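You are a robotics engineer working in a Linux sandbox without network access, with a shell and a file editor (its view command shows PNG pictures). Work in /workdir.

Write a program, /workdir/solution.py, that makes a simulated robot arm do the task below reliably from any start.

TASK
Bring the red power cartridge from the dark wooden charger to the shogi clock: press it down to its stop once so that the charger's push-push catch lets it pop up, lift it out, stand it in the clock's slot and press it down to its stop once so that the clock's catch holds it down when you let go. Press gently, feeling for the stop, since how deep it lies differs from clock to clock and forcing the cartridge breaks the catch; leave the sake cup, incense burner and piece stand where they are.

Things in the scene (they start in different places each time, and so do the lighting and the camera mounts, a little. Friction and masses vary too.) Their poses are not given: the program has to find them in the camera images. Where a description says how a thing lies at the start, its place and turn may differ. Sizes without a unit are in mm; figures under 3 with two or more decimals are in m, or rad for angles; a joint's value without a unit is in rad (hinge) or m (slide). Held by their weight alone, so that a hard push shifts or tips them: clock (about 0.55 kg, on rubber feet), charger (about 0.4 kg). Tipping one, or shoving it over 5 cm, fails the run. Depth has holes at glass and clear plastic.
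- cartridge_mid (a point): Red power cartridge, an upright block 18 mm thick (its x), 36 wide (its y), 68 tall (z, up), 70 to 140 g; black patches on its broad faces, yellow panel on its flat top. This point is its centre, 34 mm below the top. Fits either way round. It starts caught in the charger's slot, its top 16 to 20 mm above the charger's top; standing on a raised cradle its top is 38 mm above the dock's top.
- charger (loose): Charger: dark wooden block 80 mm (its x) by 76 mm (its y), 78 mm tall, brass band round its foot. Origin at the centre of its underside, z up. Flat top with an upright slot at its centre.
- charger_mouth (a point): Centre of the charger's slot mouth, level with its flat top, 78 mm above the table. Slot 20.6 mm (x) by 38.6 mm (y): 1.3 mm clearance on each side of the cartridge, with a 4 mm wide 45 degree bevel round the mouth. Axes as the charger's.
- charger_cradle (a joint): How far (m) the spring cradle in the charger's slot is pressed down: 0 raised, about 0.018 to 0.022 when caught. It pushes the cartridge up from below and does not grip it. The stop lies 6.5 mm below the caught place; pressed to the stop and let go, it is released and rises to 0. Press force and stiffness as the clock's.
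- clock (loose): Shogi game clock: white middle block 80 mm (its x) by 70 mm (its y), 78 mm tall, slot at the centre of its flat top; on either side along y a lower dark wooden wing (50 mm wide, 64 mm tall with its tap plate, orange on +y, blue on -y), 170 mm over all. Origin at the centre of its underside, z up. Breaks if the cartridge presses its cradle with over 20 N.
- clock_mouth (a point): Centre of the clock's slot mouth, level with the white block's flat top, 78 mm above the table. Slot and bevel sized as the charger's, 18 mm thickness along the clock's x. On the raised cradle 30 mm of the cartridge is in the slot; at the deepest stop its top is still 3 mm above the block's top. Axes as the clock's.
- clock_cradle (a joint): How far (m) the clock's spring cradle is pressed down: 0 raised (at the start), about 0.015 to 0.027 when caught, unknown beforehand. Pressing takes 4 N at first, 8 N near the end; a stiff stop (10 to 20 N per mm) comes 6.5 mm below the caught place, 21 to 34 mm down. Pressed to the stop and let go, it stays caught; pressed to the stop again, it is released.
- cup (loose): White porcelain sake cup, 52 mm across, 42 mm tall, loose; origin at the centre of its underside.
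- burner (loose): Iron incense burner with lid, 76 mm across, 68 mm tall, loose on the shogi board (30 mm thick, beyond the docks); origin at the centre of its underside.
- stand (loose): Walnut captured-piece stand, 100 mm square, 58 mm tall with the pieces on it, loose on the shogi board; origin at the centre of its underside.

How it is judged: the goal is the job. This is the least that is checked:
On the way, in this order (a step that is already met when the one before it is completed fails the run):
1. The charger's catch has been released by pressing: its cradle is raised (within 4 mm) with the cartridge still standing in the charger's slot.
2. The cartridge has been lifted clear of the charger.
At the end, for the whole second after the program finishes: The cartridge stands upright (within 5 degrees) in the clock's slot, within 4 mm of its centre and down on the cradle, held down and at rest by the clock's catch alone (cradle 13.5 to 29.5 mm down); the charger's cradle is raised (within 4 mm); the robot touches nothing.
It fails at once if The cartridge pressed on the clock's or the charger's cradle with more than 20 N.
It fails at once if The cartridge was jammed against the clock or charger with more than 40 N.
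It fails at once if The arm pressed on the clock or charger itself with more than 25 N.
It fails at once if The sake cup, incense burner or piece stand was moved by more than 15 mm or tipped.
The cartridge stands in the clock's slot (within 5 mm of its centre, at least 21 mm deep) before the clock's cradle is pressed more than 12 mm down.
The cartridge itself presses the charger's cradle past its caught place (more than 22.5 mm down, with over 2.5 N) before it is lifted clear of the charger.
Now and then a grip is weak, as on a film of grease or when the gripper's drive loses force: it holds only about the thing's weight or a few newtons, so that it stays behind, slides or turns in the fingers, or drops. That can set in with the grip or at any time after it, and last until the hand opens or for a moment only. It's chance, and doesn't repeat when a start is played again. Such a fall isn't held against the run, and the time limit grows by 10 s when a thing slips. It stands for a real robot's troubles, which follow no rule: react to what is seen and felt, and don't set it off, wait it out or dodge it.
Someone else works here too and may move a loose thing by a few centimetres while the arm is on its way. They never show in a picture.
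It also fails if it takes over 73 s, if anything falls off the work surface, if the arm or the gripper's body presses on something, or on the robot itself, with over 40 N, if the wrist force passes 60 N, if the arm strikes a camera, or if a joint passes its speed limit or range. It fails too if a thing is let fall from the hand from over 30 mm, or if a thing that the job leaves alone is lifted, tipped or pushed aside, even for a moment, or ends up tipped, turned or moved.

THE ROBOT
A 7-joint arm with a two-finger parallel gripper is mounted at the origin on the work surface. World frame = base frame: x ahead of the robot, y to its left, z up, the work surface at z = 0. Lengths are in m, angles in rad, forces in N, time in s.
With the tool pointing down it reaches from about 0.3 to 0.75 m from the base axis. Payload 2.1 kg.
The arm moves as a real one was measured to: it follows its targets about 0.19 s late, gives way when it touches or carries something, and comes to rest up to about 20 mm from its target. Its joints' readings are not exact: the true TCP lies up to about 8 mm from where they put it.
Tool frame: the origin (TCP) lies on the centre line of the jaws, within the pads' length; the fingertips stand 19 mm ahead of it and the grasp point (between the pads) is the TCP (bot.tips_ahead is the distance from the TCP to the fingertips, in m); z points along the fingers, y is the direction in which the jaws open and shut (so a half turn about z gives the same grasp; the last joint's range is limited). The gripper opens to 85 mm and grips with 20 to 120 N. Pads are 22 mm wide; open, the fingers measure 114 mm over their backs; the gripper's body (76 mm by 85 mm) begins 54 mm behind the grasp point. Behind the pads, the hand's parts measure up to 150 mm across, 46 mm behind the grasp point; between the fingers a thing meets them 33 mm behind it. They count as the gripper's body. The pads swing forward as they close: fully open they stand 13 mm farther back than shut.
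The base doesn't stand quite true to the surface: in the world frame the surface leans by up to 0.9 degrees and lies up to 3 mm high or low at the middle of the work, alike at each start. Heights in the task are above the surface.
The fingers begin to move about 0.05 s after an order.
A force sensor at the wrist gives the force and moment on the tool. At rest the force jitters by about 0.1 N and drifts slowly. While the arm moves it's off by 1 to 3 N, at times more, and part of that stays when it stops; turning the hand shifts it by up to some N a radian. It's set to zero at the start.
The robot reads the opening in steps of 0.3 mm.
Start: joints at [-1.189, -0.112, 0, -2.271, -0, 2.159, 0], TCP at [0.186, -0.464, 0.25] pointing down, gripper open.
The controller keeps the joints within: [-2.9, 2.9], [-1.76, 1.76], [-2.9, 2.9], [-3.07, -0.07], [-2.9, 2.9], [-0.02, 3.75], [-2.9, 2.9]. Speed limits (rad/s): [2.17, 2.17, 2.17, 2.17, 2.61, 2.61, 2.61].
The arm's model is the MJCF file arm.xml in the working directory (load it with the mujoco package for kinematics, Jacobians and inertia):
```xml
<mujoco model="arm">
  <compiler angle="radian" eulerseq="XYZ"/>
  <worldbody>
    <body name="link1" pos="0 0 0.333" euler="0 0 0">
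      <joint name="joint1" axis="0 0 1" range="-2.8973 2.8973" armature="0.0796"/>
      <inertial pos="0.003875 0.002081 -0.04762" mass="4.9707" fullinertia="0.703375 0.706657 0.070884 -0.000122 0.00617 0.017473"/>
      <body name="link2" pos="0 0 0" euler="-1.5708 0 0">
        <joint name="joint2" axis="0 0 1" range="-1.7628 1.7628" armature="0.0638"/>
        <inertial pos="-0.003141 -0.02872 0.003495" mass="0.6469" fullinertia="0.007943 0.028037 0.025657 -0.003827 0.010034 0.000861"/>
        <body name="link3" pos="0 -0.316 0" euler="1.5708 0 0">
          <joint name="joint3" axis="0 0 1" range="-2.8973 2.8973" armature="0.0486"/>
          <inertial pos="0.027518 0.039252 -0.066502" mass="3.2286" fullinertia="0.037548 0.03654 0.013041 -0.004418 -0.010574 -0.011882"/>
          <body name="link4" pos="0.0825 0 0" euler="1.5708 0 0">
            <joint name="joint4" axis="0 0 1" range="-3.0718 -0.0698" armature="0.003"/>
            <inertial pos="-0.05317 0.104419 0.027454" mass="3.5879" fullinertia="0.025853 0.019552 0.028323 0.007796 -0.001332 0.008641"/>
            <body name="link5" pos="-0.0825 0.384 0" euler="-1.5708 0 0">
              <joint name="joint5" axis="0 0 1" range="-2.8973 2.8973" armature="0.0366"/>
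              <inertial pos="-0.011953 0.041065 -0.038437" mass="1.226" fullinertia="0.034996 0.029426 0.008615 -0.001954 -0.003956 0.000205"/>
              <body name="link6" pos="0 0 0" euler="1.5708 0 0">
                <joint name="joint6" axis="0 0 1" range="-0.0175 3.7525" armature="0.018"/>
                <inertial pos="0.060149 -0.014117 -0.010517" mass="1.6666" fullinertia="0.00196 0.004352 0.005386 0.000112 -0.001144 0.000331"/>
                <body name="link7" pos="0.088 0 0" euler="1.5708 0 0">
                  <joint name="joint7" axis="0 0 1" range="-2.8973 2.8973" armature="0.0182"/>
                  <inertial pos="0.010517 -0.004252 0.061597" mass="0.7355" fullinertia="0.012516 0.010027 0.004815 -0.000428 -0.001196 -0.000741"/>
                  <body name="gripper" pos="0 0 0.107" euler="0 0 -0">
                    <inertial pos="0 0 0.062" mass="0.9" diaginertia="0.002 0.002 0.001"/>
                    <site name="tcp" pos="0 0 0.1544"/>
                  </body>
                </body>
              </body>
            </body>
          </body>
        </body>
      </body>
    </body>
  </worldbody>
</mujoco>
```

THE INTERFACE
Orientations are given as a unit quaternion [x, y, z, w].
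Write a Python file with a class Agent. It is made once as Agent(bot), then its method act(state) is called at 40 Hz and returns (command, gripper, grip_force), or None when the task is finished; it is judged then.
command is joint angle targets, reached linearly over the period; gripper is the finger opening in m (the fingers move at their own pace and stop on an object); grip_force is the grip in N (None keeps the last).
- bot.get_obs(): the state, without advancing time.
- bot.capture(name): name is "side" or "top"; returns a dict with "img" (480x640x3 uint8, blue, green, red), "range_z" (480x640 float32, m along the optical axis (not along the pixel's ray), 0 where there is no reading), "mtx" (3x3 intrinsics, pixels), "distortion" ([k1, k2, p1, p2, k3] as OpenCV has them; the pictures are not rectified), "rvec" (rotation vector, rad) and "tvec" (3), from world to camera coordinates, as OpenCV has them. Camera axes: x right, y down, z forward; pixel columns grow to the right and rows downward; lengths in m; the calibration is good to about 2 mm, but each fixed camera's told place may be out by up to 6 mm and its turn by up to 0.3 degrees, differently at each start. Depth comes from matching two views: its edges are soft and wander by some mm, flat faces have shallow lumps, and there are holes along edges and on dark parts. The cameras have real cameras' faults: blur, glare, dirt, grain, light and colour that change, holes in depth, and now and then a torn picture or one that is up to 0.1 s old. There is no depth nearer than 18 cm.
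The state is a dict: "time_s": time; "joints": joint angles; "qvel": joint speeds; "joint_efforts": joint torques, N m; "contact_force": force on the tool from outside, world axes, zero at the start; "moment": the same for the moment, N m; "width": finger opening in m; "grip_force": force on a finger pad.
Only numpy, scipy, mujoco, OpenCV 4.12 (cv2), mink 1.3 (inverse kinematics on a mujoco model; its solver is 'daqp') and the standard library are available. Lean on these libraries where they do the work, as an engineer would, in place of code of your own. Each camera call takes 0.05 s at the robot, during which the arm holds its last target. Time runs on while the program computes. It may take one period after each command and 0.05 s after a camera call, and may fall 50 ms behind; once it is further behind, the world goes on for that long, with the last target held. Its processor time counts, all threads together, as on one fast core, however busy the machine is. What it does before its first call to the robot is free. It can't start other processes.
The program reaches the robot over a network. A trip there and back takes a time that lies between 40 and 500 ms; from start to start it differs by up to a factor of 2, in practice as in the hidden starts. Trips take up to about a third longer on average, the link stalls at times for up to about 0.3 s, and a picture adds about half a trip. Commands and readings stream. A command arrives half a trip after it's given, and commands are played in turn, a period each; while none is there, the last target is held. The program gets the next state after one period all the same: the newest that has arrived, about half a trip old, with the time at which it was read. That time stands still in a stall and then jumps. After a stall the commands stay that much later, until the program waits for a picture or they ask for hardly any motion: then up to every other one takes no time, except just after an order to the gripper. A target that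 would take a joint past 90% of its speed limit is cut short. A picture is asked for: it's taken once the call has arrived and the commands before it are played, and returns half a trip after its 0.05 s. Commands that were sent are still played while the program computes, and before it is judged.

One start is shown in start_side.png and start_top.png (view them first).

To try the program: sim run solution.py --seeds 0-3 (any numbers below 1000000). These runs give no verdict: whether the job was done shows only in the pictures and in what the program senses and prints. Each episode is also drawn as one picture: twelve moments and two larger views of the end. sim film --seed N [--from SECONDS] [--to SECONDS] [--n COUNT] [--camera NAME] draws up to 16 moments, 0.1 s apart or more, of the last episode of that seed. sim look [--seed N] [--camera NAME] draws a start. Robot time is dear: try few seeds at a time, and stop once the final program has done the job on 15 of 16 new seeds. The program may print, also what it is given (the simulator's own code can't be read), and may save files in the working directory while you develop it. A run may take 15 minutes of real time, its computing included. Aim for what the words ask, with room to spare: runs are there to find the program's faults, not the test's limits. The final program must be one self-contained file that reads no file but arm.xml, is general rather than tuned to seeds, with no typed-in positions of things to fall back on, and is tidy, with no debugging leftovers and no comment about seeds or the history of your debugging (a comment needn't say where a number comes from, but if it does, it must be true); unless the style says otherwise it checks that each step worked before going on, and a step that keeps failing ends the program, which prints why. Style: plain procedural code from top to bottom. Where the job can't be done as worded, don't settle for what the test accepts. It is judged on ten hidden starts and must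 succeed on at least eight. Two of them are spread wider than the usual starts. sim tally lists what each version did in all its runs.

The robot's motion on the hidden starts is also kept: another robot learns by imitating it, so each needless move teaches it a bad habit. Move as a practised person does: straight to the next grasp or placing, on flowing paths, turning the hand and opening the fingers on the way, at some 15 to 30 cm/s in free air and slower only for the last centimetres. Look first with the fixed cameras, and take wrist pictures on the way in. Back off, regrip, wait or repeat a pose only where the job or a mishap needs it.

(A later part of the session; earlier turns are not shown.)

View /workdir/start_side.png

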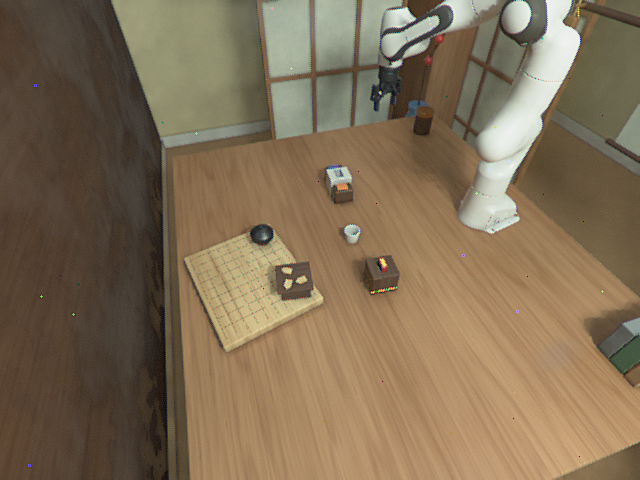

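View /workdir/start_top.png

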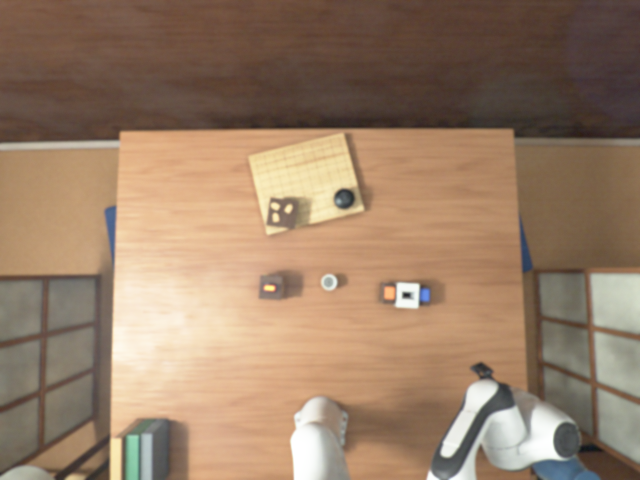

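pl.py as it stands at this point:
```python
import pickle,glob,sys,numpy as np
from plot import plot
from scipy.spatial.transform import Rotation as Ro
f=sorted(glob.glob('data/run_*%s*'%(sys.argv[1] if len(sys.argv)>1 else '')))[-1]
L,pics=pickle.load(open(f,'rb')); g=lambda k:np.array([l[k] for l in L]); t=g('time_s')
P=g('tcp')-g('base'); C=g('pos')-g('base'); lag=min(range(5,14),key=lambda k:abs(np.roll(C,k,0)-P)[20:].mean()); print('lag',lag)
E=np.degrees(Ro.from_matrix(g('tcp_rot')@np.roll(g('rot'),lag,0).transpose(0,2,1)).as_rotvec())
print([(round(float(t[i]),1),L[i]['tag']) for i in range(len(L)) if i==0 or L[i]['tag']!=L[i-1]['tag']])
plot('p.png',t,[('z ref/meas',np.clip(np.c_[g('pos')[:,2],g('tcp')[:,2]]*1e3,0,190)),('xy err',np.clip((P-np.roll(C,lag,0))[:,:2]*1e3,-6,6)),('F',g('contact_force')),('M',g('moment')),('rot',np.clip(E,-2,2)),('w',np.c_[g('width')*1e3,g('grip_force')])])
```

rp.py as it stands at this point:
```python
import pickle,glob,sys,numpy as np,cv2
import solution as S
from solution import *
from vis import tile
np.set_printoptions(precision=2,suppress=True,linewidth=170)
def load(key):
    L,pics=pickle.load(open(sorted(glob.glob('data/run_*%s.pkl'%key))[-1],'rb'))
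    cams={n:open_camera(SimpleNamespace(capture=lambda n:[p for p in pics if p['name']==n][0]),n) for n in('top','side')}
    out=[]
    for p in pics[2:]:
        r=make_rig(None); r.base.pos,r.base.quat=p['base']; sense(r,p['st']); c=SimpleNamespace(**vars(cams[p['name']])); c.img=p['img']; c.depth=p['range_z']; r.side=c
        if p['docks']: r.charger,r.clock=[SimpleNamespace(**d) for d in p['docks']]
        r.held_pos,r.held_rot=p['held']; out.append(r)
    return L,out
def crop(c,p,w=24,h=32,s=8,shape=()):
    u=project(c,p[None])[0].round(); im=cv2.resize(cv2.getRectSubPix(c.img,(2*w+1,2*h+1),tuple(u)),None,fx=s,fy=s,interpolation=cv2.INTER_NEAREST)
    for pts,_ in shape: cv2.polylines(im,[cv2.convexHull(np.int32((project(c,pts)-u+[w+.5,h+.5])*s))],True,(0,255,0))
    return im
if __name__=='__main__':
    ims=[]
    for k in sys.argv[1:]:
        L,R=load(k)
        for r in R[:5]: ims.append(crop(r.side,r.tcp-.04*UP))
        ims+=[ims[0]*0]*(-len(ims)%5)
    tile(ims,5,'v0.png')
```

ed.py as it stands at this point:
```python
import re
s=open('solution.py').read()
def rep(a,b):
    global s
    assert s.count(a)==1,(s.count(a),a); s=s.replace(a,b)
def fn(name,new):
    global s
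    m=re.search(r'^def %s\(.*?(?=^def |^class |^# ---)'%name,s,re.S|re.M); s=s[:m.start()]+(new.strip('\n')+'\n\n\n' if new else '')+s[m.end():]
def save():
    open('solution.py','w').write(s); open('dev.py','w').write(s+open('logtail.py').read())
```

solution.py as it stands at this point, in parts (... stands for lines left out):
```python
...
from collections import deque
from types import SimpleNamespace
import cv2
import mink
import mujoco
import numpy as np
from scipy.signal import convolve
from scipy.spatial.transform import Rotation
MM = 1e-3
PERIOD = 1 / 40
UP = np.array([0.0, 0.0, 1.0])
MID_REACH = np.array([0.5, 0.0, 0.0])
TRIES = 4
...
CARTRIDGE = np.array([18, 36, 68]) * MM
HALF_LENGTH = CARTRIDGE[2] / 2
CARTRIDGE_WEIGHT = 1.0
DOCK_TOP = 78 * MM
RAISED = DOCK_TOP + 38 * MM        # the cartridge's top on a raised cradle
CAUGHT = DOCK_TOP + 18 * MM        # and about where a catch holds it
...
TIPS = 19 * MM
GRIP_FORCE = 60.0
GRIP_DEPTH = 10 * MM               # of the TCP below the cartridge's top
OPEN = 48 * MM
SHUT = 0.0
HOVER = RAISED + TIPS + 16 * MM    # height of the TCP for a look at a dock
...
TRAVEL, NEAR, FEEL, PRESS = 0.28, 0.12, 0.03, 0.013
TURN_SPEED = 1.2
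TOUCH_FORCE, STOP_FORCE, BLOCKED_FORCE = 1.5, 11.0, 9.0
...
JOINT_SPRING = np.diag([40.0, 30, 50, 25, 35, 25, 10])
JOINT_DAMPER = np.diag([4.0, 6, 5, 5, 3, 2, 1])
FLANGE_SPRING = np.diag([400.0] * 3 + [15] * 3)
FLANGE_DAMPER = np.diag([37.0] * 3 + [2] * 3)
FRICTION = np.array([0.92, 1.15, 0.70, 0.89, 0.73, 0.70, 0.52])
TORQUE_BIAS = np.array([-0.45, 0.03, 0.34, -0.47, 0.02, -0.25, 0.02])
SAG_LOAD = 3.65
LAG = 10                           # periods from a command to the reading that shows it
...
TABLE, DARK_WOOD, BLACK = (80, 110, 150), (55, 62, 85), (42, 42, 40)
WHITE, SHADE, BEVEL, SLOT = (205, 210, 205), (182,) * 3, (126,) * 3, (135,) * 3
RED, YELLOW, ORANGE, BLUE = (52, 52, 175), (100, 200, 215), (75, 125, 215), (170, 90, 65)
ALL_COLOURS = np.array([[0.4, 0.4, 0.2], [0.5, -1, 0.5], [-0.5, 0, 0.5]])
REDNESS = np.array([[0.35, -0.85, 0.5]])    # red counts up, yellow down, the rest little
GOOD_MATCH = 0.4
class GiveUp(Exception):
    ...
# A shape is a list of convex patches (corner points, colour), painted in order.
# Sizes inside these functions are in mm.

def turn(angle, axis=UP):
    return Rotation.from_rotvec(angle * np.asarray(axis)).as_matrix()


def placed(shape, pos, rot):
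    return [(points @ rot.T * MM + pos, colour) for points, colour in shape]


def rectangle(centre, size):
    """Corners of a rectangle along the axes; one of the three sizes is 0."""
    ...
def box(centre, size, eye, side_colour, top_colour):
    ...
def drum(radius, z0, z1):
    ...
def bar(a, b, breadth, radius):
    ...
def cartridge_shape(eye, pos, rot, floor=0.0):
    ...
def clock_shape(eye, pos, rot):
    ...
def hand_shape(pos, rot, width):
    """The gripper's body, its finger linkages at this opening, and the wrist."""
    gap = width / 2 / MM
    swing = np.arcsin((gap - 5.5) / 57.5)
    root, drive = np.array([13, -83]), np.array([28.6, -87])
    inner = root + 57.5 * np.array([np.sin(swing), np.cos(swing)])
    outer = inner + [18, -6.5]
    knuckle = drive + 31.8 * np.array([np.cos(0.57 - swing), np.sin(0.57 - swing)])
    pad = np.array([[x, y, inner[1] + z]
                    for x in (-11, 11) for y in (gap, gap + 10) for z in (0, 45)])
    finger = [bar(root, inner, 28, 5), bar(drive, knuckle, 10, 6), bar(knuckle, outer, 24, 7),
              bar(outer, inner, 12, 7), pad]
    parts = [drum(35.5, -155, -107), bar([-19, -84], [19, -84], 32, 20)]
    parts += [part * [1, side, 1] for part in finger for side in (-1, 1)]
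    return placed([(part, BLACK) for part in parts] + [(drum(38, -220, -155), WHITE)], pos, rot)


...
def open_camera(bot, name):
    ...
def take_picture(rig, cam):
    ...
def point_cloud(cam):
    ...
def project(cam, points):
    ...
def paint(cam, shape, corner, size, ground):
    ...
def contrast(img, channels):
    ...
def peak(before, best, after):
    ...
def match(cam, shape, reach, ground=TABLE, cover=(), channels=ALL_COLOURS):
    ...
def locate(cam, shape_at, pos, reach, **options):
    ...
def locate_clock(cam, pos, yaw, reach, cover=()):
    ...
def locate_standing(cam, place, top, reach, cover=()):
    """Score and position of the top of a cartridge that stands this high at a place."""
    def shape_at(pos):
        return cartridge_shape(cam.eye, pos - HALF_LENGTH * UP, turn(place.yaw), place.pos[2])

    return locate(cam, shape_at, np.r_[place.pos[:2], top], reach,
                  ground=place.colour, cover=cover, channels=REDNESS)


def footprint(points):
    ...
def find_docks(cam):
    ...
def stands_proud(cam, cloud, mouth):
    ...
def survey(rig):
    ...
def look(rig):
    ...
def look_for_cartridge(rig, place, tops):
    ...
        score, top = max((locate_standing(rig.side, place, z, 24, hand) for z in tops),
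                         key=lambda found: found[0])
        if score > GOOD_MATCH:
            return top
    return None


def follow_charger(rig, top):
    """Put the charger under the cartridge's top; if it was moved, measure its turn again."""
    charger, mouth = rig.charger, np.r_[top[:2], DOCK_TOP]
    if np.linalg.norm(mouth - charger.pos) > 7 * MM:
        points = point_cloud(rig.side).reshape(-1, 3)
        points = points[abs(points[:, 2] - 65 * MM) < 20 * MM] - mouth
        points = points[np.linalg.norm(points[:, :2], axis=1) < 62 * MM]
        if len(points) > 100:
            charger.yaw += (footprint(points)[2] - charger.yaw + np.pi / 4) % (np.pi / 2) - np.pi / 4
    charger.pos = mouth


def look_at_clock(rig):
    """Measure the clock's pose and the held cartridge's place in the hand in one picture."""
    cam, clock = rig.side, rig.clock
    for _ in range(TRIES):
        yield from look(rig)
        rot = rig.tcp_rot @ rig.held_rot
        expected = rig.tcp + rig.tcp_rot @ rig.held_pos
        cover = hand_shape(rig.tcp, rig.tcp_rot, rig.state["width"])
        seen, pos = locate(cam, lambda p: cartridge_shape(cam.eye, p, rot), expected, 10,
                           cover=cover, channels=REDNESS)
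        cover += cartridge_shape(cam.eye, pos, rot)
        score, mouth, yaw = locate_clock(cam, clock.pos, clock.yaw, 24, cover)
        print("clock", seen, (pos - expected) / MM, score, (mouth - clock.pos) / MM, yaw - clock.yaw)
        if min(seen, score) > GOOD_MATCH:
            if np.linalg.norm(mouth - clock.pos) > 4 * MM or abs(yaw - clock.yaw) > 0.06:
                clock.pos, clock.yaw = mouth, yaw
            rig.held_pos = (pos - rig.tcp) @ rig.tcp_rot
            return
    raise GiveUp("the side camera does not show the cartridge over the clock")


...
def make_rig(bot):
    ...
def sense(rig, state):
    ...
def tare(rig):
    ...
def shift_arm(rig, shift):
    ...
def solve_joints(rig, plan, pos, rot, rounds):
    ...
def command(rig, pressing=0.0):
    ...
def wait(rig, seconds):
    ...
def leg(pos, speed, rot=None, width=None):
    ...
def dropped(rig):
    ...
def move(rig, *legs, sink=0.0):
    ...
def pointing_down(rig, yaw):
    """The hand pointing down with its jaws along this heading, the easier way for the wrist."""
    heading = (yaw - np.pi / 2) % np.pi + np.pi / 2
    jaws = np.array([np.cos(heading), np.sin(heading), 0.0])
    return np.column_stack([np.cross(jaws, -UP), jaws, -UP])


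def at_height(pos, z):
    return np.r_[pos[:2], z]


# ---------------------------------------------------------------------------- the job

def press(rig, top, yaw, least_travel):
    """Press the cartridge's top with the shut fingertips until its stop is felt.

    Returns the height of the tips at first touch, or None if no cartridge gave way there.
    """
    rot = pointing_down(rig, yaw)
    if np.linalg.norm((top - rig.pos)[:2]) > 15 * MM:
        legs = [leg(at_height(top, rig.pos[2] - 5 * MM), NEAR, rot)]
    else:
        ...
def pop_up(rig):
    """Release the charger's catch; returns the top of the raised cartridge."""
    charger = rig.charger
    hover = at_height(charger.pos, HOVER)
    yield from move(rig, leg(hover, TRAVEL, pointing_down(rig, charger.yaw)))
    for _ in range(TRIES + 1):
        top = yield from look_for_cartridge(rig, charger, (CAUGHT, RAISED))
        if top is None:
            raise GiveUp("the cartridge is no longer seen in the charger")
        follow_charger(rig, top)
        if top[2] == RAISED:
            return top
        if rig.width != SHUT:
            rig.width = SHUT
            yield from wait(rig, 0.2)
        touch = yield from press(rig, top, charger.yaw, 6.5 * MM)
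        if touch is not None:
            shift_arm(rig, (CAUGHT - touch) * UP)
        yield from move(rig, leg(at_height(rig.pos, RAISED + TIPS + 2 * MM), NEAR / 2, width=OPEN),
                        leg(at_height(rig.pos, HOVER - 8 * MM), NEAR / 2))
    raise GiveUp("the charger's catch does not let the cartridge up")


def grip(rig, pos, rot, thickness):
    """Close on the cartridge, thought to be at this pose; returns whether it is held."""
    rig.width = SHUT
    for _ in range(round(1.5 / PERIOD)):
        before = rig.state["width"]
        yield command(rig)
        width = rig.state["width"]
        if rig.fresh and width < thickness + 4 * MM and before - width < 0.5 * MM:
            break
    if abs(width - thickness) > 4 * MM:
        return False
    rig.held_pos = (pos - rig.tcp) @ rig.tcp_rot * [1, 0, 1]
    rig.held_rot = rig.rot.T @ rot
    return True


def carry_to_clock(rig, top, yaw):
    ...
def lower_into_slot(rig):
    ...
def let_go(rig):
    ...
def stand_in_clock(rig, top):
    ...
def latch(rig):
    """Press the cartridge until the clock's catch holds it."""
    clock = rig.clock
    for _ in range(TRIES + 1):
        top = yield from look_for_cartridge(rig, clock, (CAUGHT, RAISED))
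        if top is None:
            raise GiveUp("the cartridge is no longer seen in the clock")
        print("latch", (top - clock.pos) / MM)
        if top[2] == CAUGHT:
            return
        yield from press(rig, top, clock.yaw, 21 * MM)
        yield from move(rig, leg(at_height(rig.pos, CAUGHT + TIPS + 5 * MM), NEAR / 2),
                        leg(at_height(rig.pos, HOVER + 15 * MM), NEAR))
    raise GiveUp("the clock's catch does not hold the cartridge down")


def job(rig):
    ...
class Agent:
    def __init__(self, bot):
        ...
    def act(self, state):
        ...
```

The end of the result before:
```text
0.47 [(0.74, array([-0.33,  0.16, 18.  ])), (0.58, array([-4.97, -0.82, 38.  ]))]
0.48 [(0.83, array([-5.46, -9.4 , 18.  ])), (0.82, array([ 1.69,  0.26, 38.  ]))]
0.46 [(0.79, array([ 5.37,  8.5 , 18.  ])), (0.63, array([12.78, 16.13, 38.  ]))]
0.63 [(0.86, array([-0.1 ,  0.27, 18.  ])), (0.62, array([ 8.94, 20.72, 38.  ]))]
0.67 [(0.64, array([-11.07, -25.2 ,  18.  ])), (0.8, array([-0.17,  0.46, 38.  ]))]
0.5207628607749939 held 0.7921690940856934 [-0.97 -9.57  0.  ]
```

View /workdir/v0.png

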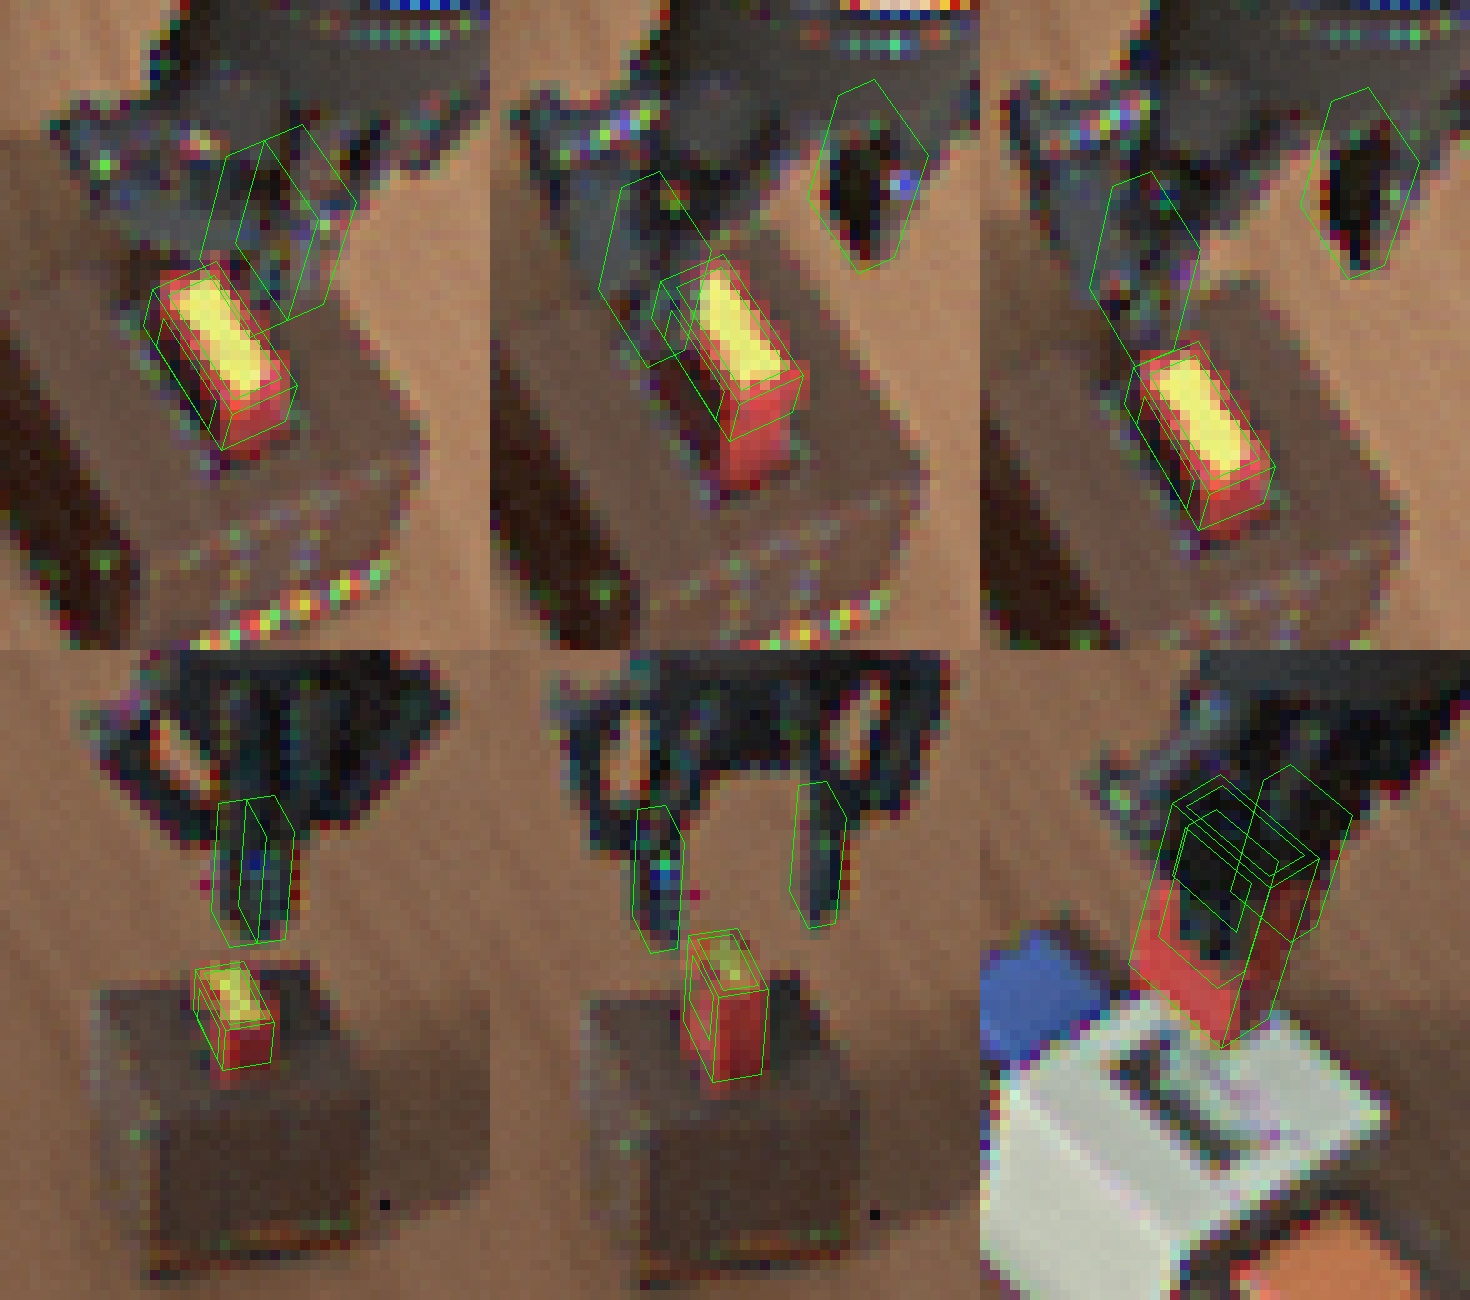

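```bash
cd /workdir; python pl.py 9209; cat > h.py <<'E'
from rp import *
for k in sys.argv[1:]:
    L,R=load(k)
    for r in R[:5]:
        c=r.side; w=r.state['width']; fa=placed([(drum(55,-235,-185),WHITE)],r.tcp,r.tcp_rot)
        s,p=locate(c,lambda p:hand_shape(p,r.tcp_rot,w),r.tcp,10,cover=fa)
        P=point_cloud(c).reshape(-1,3); ray=(p-c.eye)/np.linalg.norm(p-c.eye)
        Q=(P-p)@r.tcp_rot*1e3; v=-ray@r.tcp_rot; v=v[:2]/np.linalg.norm(v[:2]); o=[]
        for z0,z1 in ((-145,-115),(-195,-165)):
            m=(Q[:,2]>z0)&(Q[:,2]<z1)&(np.hypot(Q[:,0],Q[:,1])<65)&(abs(Q[:,0]*v[1]-Q[:,1]*v[0])<22); o.append(np.median(np.hypot(Q[m,0],Q[m,1])))
        print(p*1e3,'radii',np.array(o),r.held_pos if r.held_pos is None else r.held_pos*1e3)
E
python h.py 1190 9209
```

View /workdir/p.png

```text
lag 9
[(0.0, 'pop_up/move'), (2.4, 'pop_up/look_for_cartridge/look/wait'), (2.6, 'pop_up/press/move'), (3.6, 'pop_up/press'), (5.2, 'pop_up/move'), (6.4, 'pop_up/look_for_cartridge/look/wait'), (6.5, 'stand_in_clock/carry_to_clock/move'), (7.5, 'stand_in_clock/carry_to_clock/grip'), (8.0, 'stand_in_clock/carry_to_clock/move'), (10.7, 'stand_in_clock/look_at_clock/look/wait')]
[551.49 375.19 151.43] radii [32.11 40.18] None
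[548.78 361.82 142.29] radii [39.74 47.68] None
[541.94 351.12 142.74] radii [49.14 56.23] None
[553.94 370.89 142.68] radii [47.91 55.02] None
[553.61 369.08 142.7 ] radii [47.95 55.86] None
[ 409.74 -192.69  150.81] radii [31.66 36.58] None
[ 405.52 -207.05  143.16] radii [41.09 45.88] None
[386.08 235.61 167.24] radii [40.57 46.88] [ 0.11  0.   23.25]
[385.83 235.82 167.22] radii [40.71 47.38] [ 0.11  0.   23.25]
[385.94 235.94 167.23] radii [40.78 47.46] [ 0.11  0.   23.25]
```

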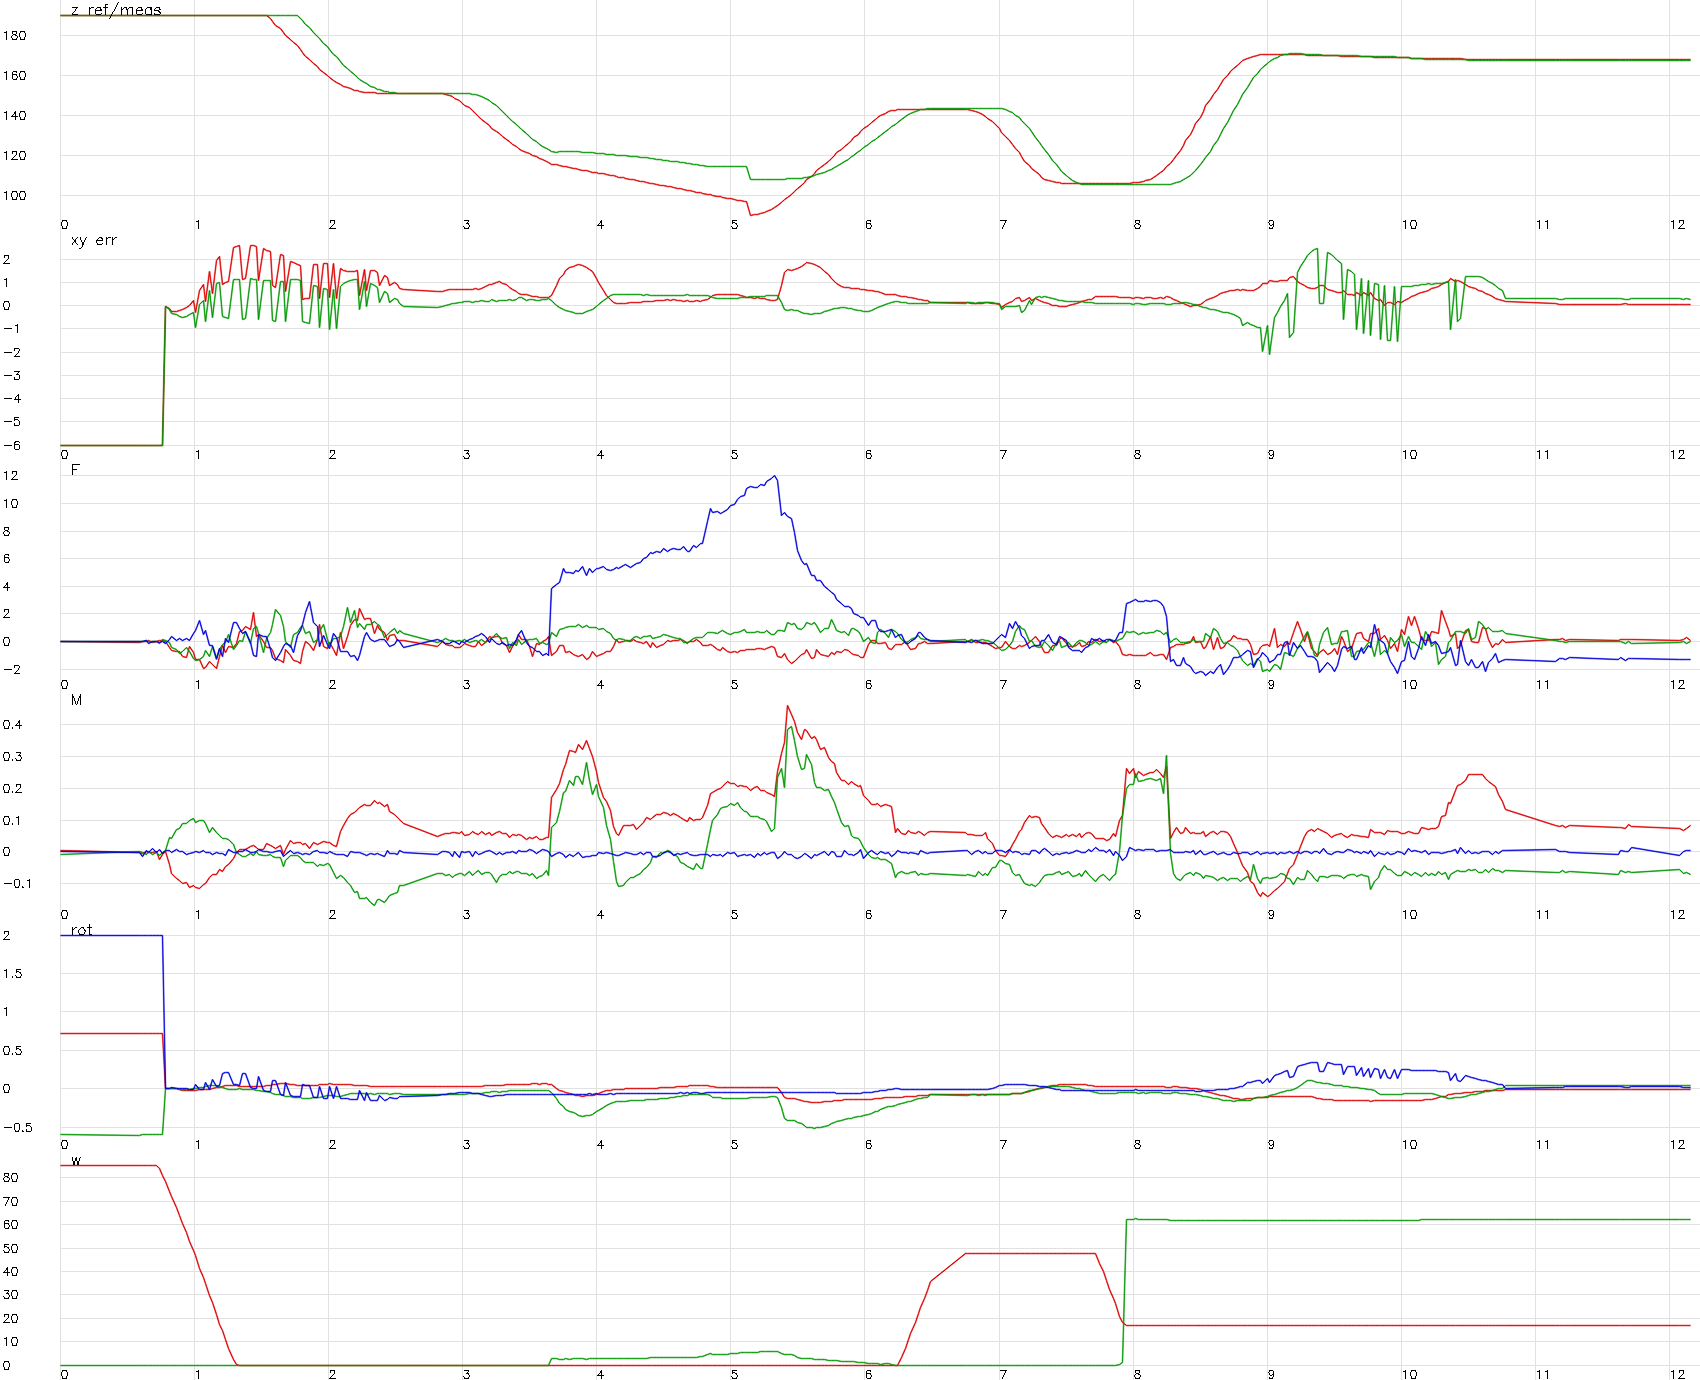

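```bash
cd /workdir; python - <<'E'
from ed import *
rep('turn(place.yaw), place.pos[2])','turn(place.yaw), floor)')
rep('''    def shape_at(pos):
''','''    floor = place.pos[2] - 4 * MM    # it shows down to the foot of the bevel

    def shape_at(pos):
''')
fn('look_for_cartridge','''
def look_into(rig, dock):
    """The top of the cartridge in this dock, at height CAUGHT or RAISED, or None.

    Of the two heights, the right one puts the cartridge over the dock's slot.
    """
    for _ in range(2):
        yield from look(rig)
        hand = hand_shape(rig.tcp, rig.tcp_rot, rig.state["width"])
        found = [locate_standing(rig.side, dock, z, 24, hand) for z in (CAUGHT, RAISED)]
        score, top = max(found, key=lambda pair: pair[0])
        print("  into", [(round(s, 2), (p - dock.pos) / MM) for s, p in found])
        if score < GOOD_MATCH:
            continue
        if min(apart(pos, dock.pos) for _, pos in found) > 5 * MM:
            if dock is rig.charger:
                follow_charger(rig, top)
            else:
                follow_clock(rig, hand)
            found = [locate_standing(rig.side, dock, z, 8, hand) for z in (CAUGHT, RAISED)]
        score, top = min(found, key=lambda pair: apart(pair[1], dock.pos))
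        if score > GOOD_MATCH and apart(top, dock.pos) < 13 * MM:
            return top
    return None
''')
fn('follow_charger','''
def follow_charger(rig, near):
    """Measure the charger's pose again from the side camera's depth around a point."""
    charger = rig.charger
    points = point_cloud(rig.side).reshape(-1, 3)
    points = points[abs(points[:, 2] - 68 * MM) < 18 * MM]
    for radius in (75 * MM, 63 * MM):
        block = points[np.linalg.norm(points[:, :2] - near[:2], axis=1) < radius]
        if len(block) < 100:
            return
        near, sides, heading = footprint(block)
    print("  charger", (near - charger.pos[:2]) / MM, sides / MM, (heading - charger.yaw + np.pi / 4) % (np.pi / 2) - np.pi / 4)
    if apart(near, charger.pos) > 8 * MM:
        charger.pos = at_height(near, DOCK_TOP)
        charger.yaw += (heading - charger.yaw + np.pi / 4) % (np.pi / 2) - np.pi / 4


def follow_clock(rig, cover):
    """Find the clock in the side picture and note its pose if it was moved."""
    clock = rig.clock
    score, mouth, yaw = locate_clock(rig.side, clock.pos, clock.yaw, 24, cover)
    print("  clock", score, (mouth - clock.pos) / MM, yaw - clock.yaw)
    if score > GOOD_MATCH and (apart(mouth, clock.pos) > 1.5 * MM or abs(yaw - clock.yaw) > 0.06):
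        clock.pos, clock.yaw = mouth, yaw
    return score > GOOD_MATCH
''')
rep('''        if min(apart(pos, dock.pos) for _, pos in found) > 5 * MM:
            if dock is rig.charger:
                follow_charger(rig, top)
            else:
                follow_clock(rig, hand)
            found = [locate_standing(rig.side, dock, z, 8, hand) for z in (CAUGHT, RAISED)]
''','''        before = dock.pos
        if dock is rig.charger:
            follow_charger(rig, top)
        else:
            follow_clock(rig, hand + cartridge_shape(rig.side.eye, top - HALF_LENGTH * UP,
                                                     turn(dock.yaw), DOCK_TOP - 10 * MM))
        if dock.pos is not before:
            found = [locate_standing(rig.side, dock, z, 8, hand) for z in (CAUGHT, RAISED)]
''')
import ed
a=ed.s.index('        score, mouth, yaw = locate_clock(cam, clock.pos'); b=ed.s.index('            rig.held_pos = (pos - rig.tcp) @ rig.tcp_rot\n')
ed.s=ed.s[:a]+'''        print("  held", seen, (pos - expected) / MM)
        if seen > GOOD_MATCH and follow_clock(rig, cover):
'''+ed.s[b:]
rep('cam, clock = rig.side, rig.clock','cam = rig.side')
rep('''def at_height(pos, z):
    return np.r_[pos[:2], z]


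''','')
rep('def placed(','''def at_height(pos, z):
    return np.r_[pos[:2], z]


def apart(a, b):
    """Level distance between two points."""
    return np.linalg.norm(a[:2] - b[:2])


def placed(''')
rep('''    return placed([(part, BLACK) for part in parts] + [(drum(38, -220, -155), WHITE)], pos, rot)''','''    return placed([(part, BLACK) for part in parts] + [(drum(38, -220, -158), WHITE)], pos, rot)''')
rep('np.array([13, -83]), np.array([28.6, -87])','np.array([13, -86]), np.array([28.6, -90])')
rep('drum(35.5, -155, -107), bar([-19, -84], [19, -84]','drum(35.5, -158, -110), bar([-19, -87], [19, -87]')
rep('look_for_cartridge(rig, charger, (CAUGHT, RAISED))','look_into(rig, charger)'); rep('look_for_cartridge(rig, clock, (CAUGHT, RAISED))','look_into(rig, clock)')
rep('        follow_charger(rig, top)\n        if top[2] == RAISED','        if top[2] == RAISED')
rep('''leg(at_height(rig.pos, RAISED + TIPS + 2 * MM), NEAR / 2, width=OPEN),
                        leg(at_height(rig.pos, HOVER - 8 * MM), NEAR / 2))''','''leg(at_height(rig.pos, RAISED + TIPS), NEAR * 0.6, width=OPEN),
                        leg(at_height(rig.pos, HOVER - 4 * MM), NEAR / 2))''')
save()
E
cat > probe.py <<'E'
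_lac=look_at_clock
def look_at_clock(rig):
    yield from _lac(rig)
    R=rig.rot
    for a in (.9,-.9):
        yield from move(rig,leg(rig.pos,NEAR,turn(a)@R)); yield from wait(rig,.25); take_picture(rig,rig.side)
    yield from move(rig,leg(rig.pos,NEAR,R)); yield from wait(rig,.4)
_lis=lower_into_slot
def lower_into_slot(rig):
    rot = pointing_down(rig, rig.clock.yaw); mouth=rig.clock.pos-rot @ (rig.held_pos - rig.held_rot @ UP * HALF_LENGTH)
    ok=yield from _lis(rig)
    if ok:
        p0=rig.pos.copy(); c=p0+.012*UP; yield from move(rig,leg(c,FEEL)); yield from wait(rig,.3)
        for ax in (0,1):
            w=[]
            for sg in (1,-1):
                dr=sg*turn(rig.clock.yaw)[:,ax]
                for i in range(100):
                    if rig.force@dr<-1.0: break
                    rig.pos=rig.pos+dr*.004*PERIOD; yield command(rig)
                w.append((rig.tcp-mouth)@dr*sg/MM)
            print('PROBE',ax,np.array(w),round(np.mean(w),2)); dr=-dr
            c=c+dr*(np.mean(w)*MM-(c-mouth)@dr); yield from move(rig,leg(c,FEEL)); yield from wait(rig,.3)
        yield from move(rig,leg(at_height(c,p0[2]),FEEL))
    return ok
E
cat dev.py probe.py > dev2.py; sim run dev2.py --seeds 0-3
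```

```text
seed 0: ran (38.81 s, 0.49 s of it while the program computed)
  peaks (forces smoothed over 0.04 s; joint_speed as a share of its limit): {'wrist_N': 12.29, 'joint_speed': 0.48}
  printed:
      t=4.9 shift [-0.52  8.37  0.  ]
      into [(0.75, array([-0.45,  0.11, 18.  ])), (0.6, array([-5.25, -0.93, 38.  ]))]
      charger [-4.02 -4.18] [89.68 96.33] -0.09635522386653328
    press 7.872811018839812 7.960189771306358
      t=7.7 shift [-0.   -0.   -7.87]
      t=9.3 shift [-4.2  -6.83  0.  ]
      into [(0.84, array([-5.75, -9.06, 18.  ])), (0.82, array([ 1.12,  0.83, 38.  ]))]
      charger [-1.61 -6.54] [90.42 90.62] -0.04080605277614335
      t=14.1 shift [1.4  7.73 0.  ]
      held 0.8843154311180115 [-0.8  -0.92  0.  ]
      clock 0.8002553582191467 [-0.09  0.4   0.  ] -0.012940214117831417
    in 24.103602494307847 [  0.48  -0.21 -24.1 ] [ 0.54 -0.    0.27]
    PROBE 0 [2.65 0.27] 1.46
    PROBE 1 [ 1.42 -1.05] 0.19
      t=32.7 shift [ 0.15 -0.71  0.  ]
      into [(0.74, array([ -7.99, -22.77,  18.  ])), (0.88, array([-0.98, -0.83, 38.  ]))]
      clock 0.8103421330451965 [-0.08 -0.    0.  ] -0.010382477870344076
    latch [-0.98 -0.83 38.  ]
    press -0.9214005506598816 23.22922736115701
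      t=37.3 shift [0.29 0.57 0.  ]
      into [(0.84, array([-2.23, -4.54, 18.  ])), (0.62, array([ 3.4 , 13.25, 38.  ]))]
      clock 0.814591109752655 [-0.09 -0.16  0.  ] -0.00917293372862904
    latch [-2.23 -4.54 18.  ]
    Done: the clock's catch holds the cartridge.
    /workdir/data/run_1799217099536.pkl
seed 1: ran (4.48 s, 0.17 s of it while the program computed)
  peaks (forces smoothed over 0.04 s; joint_speed as a share of its limit): {'wrist_N': 1.34, 'joint_speed': 0.37}
  printed:
      t=2.8 shift [ 0.43 10.48  0.  ]
      into [(0.86, array([ 0.32,  0.27, 18.  ])), (0.43, array([-43.58, -74.8 ,  38.  ]))]
      charger [ -2.16 -12.8 ] [ 92.97 110.94] -0.15520490043012858
      t=3.1 shift [0.04 0.18 0.  ]
      into [(0.88, array([ 1.88, 13.87, 18.  ])), (0.65, array([11.14, 36.24, 38.  ]))]
      charger [-3.84  0.36] [ 87.78 105.32] 0.12390956182838941
    Stopped: the cartridge is no longer seen in the charger.
    /workdir/data/run_1799217051312.pkl
seed 2: ran (25.09 s, 0.15 s of it while the program computed)
  peaks (forces smoothed over 0.04 s; joint_speed as a share of its limit): {'wrist_N': 12.35, 'joint_speed': 0.38}
  printed:
      t=4.5 shift [ 7.88 11.93  0.  ]
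      into [(0.85, array([ 0.17, -0.45, 18.  ])), (0.51, array([ 5.95, 10.18, 38.  ]))]
      charger [-3.35 -8.6 ] [84.88 96.05] 0.01111084122586492
    press 6.197970720726101 7.480166690615825
      t=7.3 shift [-0.  -0.  -6.2]
      t=8.9 shift [-3.11 -5.24  0.  ]
      into [(0.78, array([-3.83, -2.76, 18.  ])), (0.86, array([ 2.67,  8.87, 38.  ]))]
      charger [-2.34  0.75] [83.77 93.88] -0.03688664531036068
    press 15.958841705713974 23.49276802180611
      t=12.4 shift [ -0.    -0.   -15.96]
      t=14.2 shift [ -6.17 -10.37   0.  ]
      into [(0.81, array([ 3.37,  8.78, 18.  ])), (0.58, array([ 9.67, 20.57, 38.  ]))]
      charger [-0.29  3.19] [84.17 89.7 ] -0.058433216425755496
      t=17.6 shift [0.14 0.39 0.  ]
      into [(0.82, array([ 3.43,  8.76, 18.  ])), (0.6, array([ 9.75, 20.53, 38.  ]))]
      charger [-4.65  2.31] [92.75 96.25] -0.04450728076962229
      t=20.9 shift [0.04 0.05 0.  ]
      into [(0.82, array([ 3.48,  8.72, 18.  ])), (0.59, array([ 9.76, 20.47, 38.  ]))]
      charger [-1.68  1.82] [86.53 92.84] 0.01855757226594479
    Stopped: the charger's catch does not let the cartridge up.
    /workdir/data/run_1799217079983.pkl
seed 3: ran (48.78 s, 0.9 s of it while the program computed)
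  peaks (forces smoothed over 0.04 s; joint_speed as a share of its limit): {'wrist_N': 13.82, 'joint_speed': 0.89}; upsets: ['clock was moved 25 mm at 10.3 s']
  printed:
      t=2.9 shift [ 1.01 15.13  0.  ]
      into [(0.85, array([ 0.22,  0.88, 18.  ])), (0.6, array([ 9.36, 23.46, 38.  ]))]
      charger [-5.05 -9.12] [ 88.38 102.21] 0.06921502409894131
    press 5.242280163003696 7.853009126513682
      t=5.5 shift [-0.   -0.   -5.24]
      t=7.0 shift [-2.99 -7.15  0.  ]
      into [(0.8, array([ -4.16, -16.02,  18.  ])), (0.83, array([ 5.73,  9.12, 38.  ]))]
      charger [1.56 0.28] [ 87.48 106.66] -0.15861507820597476
      t=11.7 shift [ 1.24 -2.47  0.  ]
      held 0.8377595543861389 [-4.27 -3.13  0.  ]
      clock 0.7546500563621521 [-12.52  21.62   0.  ] 0.002763079732282965
    in 24.51516945090787 [  0.07  -0.08 -24.52] [ 0.41 -0.16 -0.22]
    PROBE 0 [ 1.86 -0.07] 0.9
    PROBE 1 [ 3.41 -1.77] 0.82
      t=31.0 shift [ 0.55 -0.75  0.  ]
      into [(0.58, array([-11.16, -11.42,  18.  ])), (0.8, array([ 0.6,  1.1, 38. ]))]
      clock 0.7565124034881592 [-0.21 -0.05  0.  ] -0.0011285785327088266
    latch [ 0.6  1.1 38. ]
    press 1.3985833026649157 31.86044120204959
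      t=36.5 shift [0.18 0.24 0.  ]
      into [(0.8, array([ 2.64,  3.81, 18.  ])), (0.52, array([-2.87,  1.  , 38.  ]))]
      clock 0.7657791972160339 [-0.06 -0.03  0.  ] 0.0017950206025967308
    latch [-2.87  1.   38.  ]
      t=39.3 shift [0.1  0.21 0.  ]
      into [(0.79, array([ 2.63,  3.82, 18.  ])), (0.52, array([-2.87,  1.02, 38.  ]))]
      clock 0.7685073018074036 [-0.07 -0.07  0.  ] 0.0021505990686454673
    latch [-2.87  1.02 38.  ]
      t=42.1 shift [ 0.03 -0.01  0.  ]
      into [(0.79, array([ 2.57,  3.82, 18.  ])), (0.52, array([-2.82,  0.76, 38.  ]))]
      clock 0.7679526209831238 [-0.12 -0.05  0.  ] 0.0013232761760546968
    latch [-2.82  0.76 38.  ]
      t=44.9 shift [ 0.06 -0.07  0.  ]
      into [(0.8, array([ 2.69,  3.82, 18.  ])), (0.53, array([-2.78,  0.79, 38.  ]))]
      clock 0.7675869464874268 [-0.06 -0.    0.  ] 0.0012052805821569298
    latch [-2.78  0.79 38.  ]
    Stopped: the clock's catch does not hold the cartridge down.
    /workdir/data/run_1799217120495.pkl
seed 0 drawn, picture: /workdir/pics/film_15_0.png
seed 1 drawn, picture: /workdir/pics/film_15_1.png
seed 2 drawn, picture: /workdir/pics/film_15_2.png
seed 3 drawn, picture: /workdir/pics/film_15_3.png
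4 run
```

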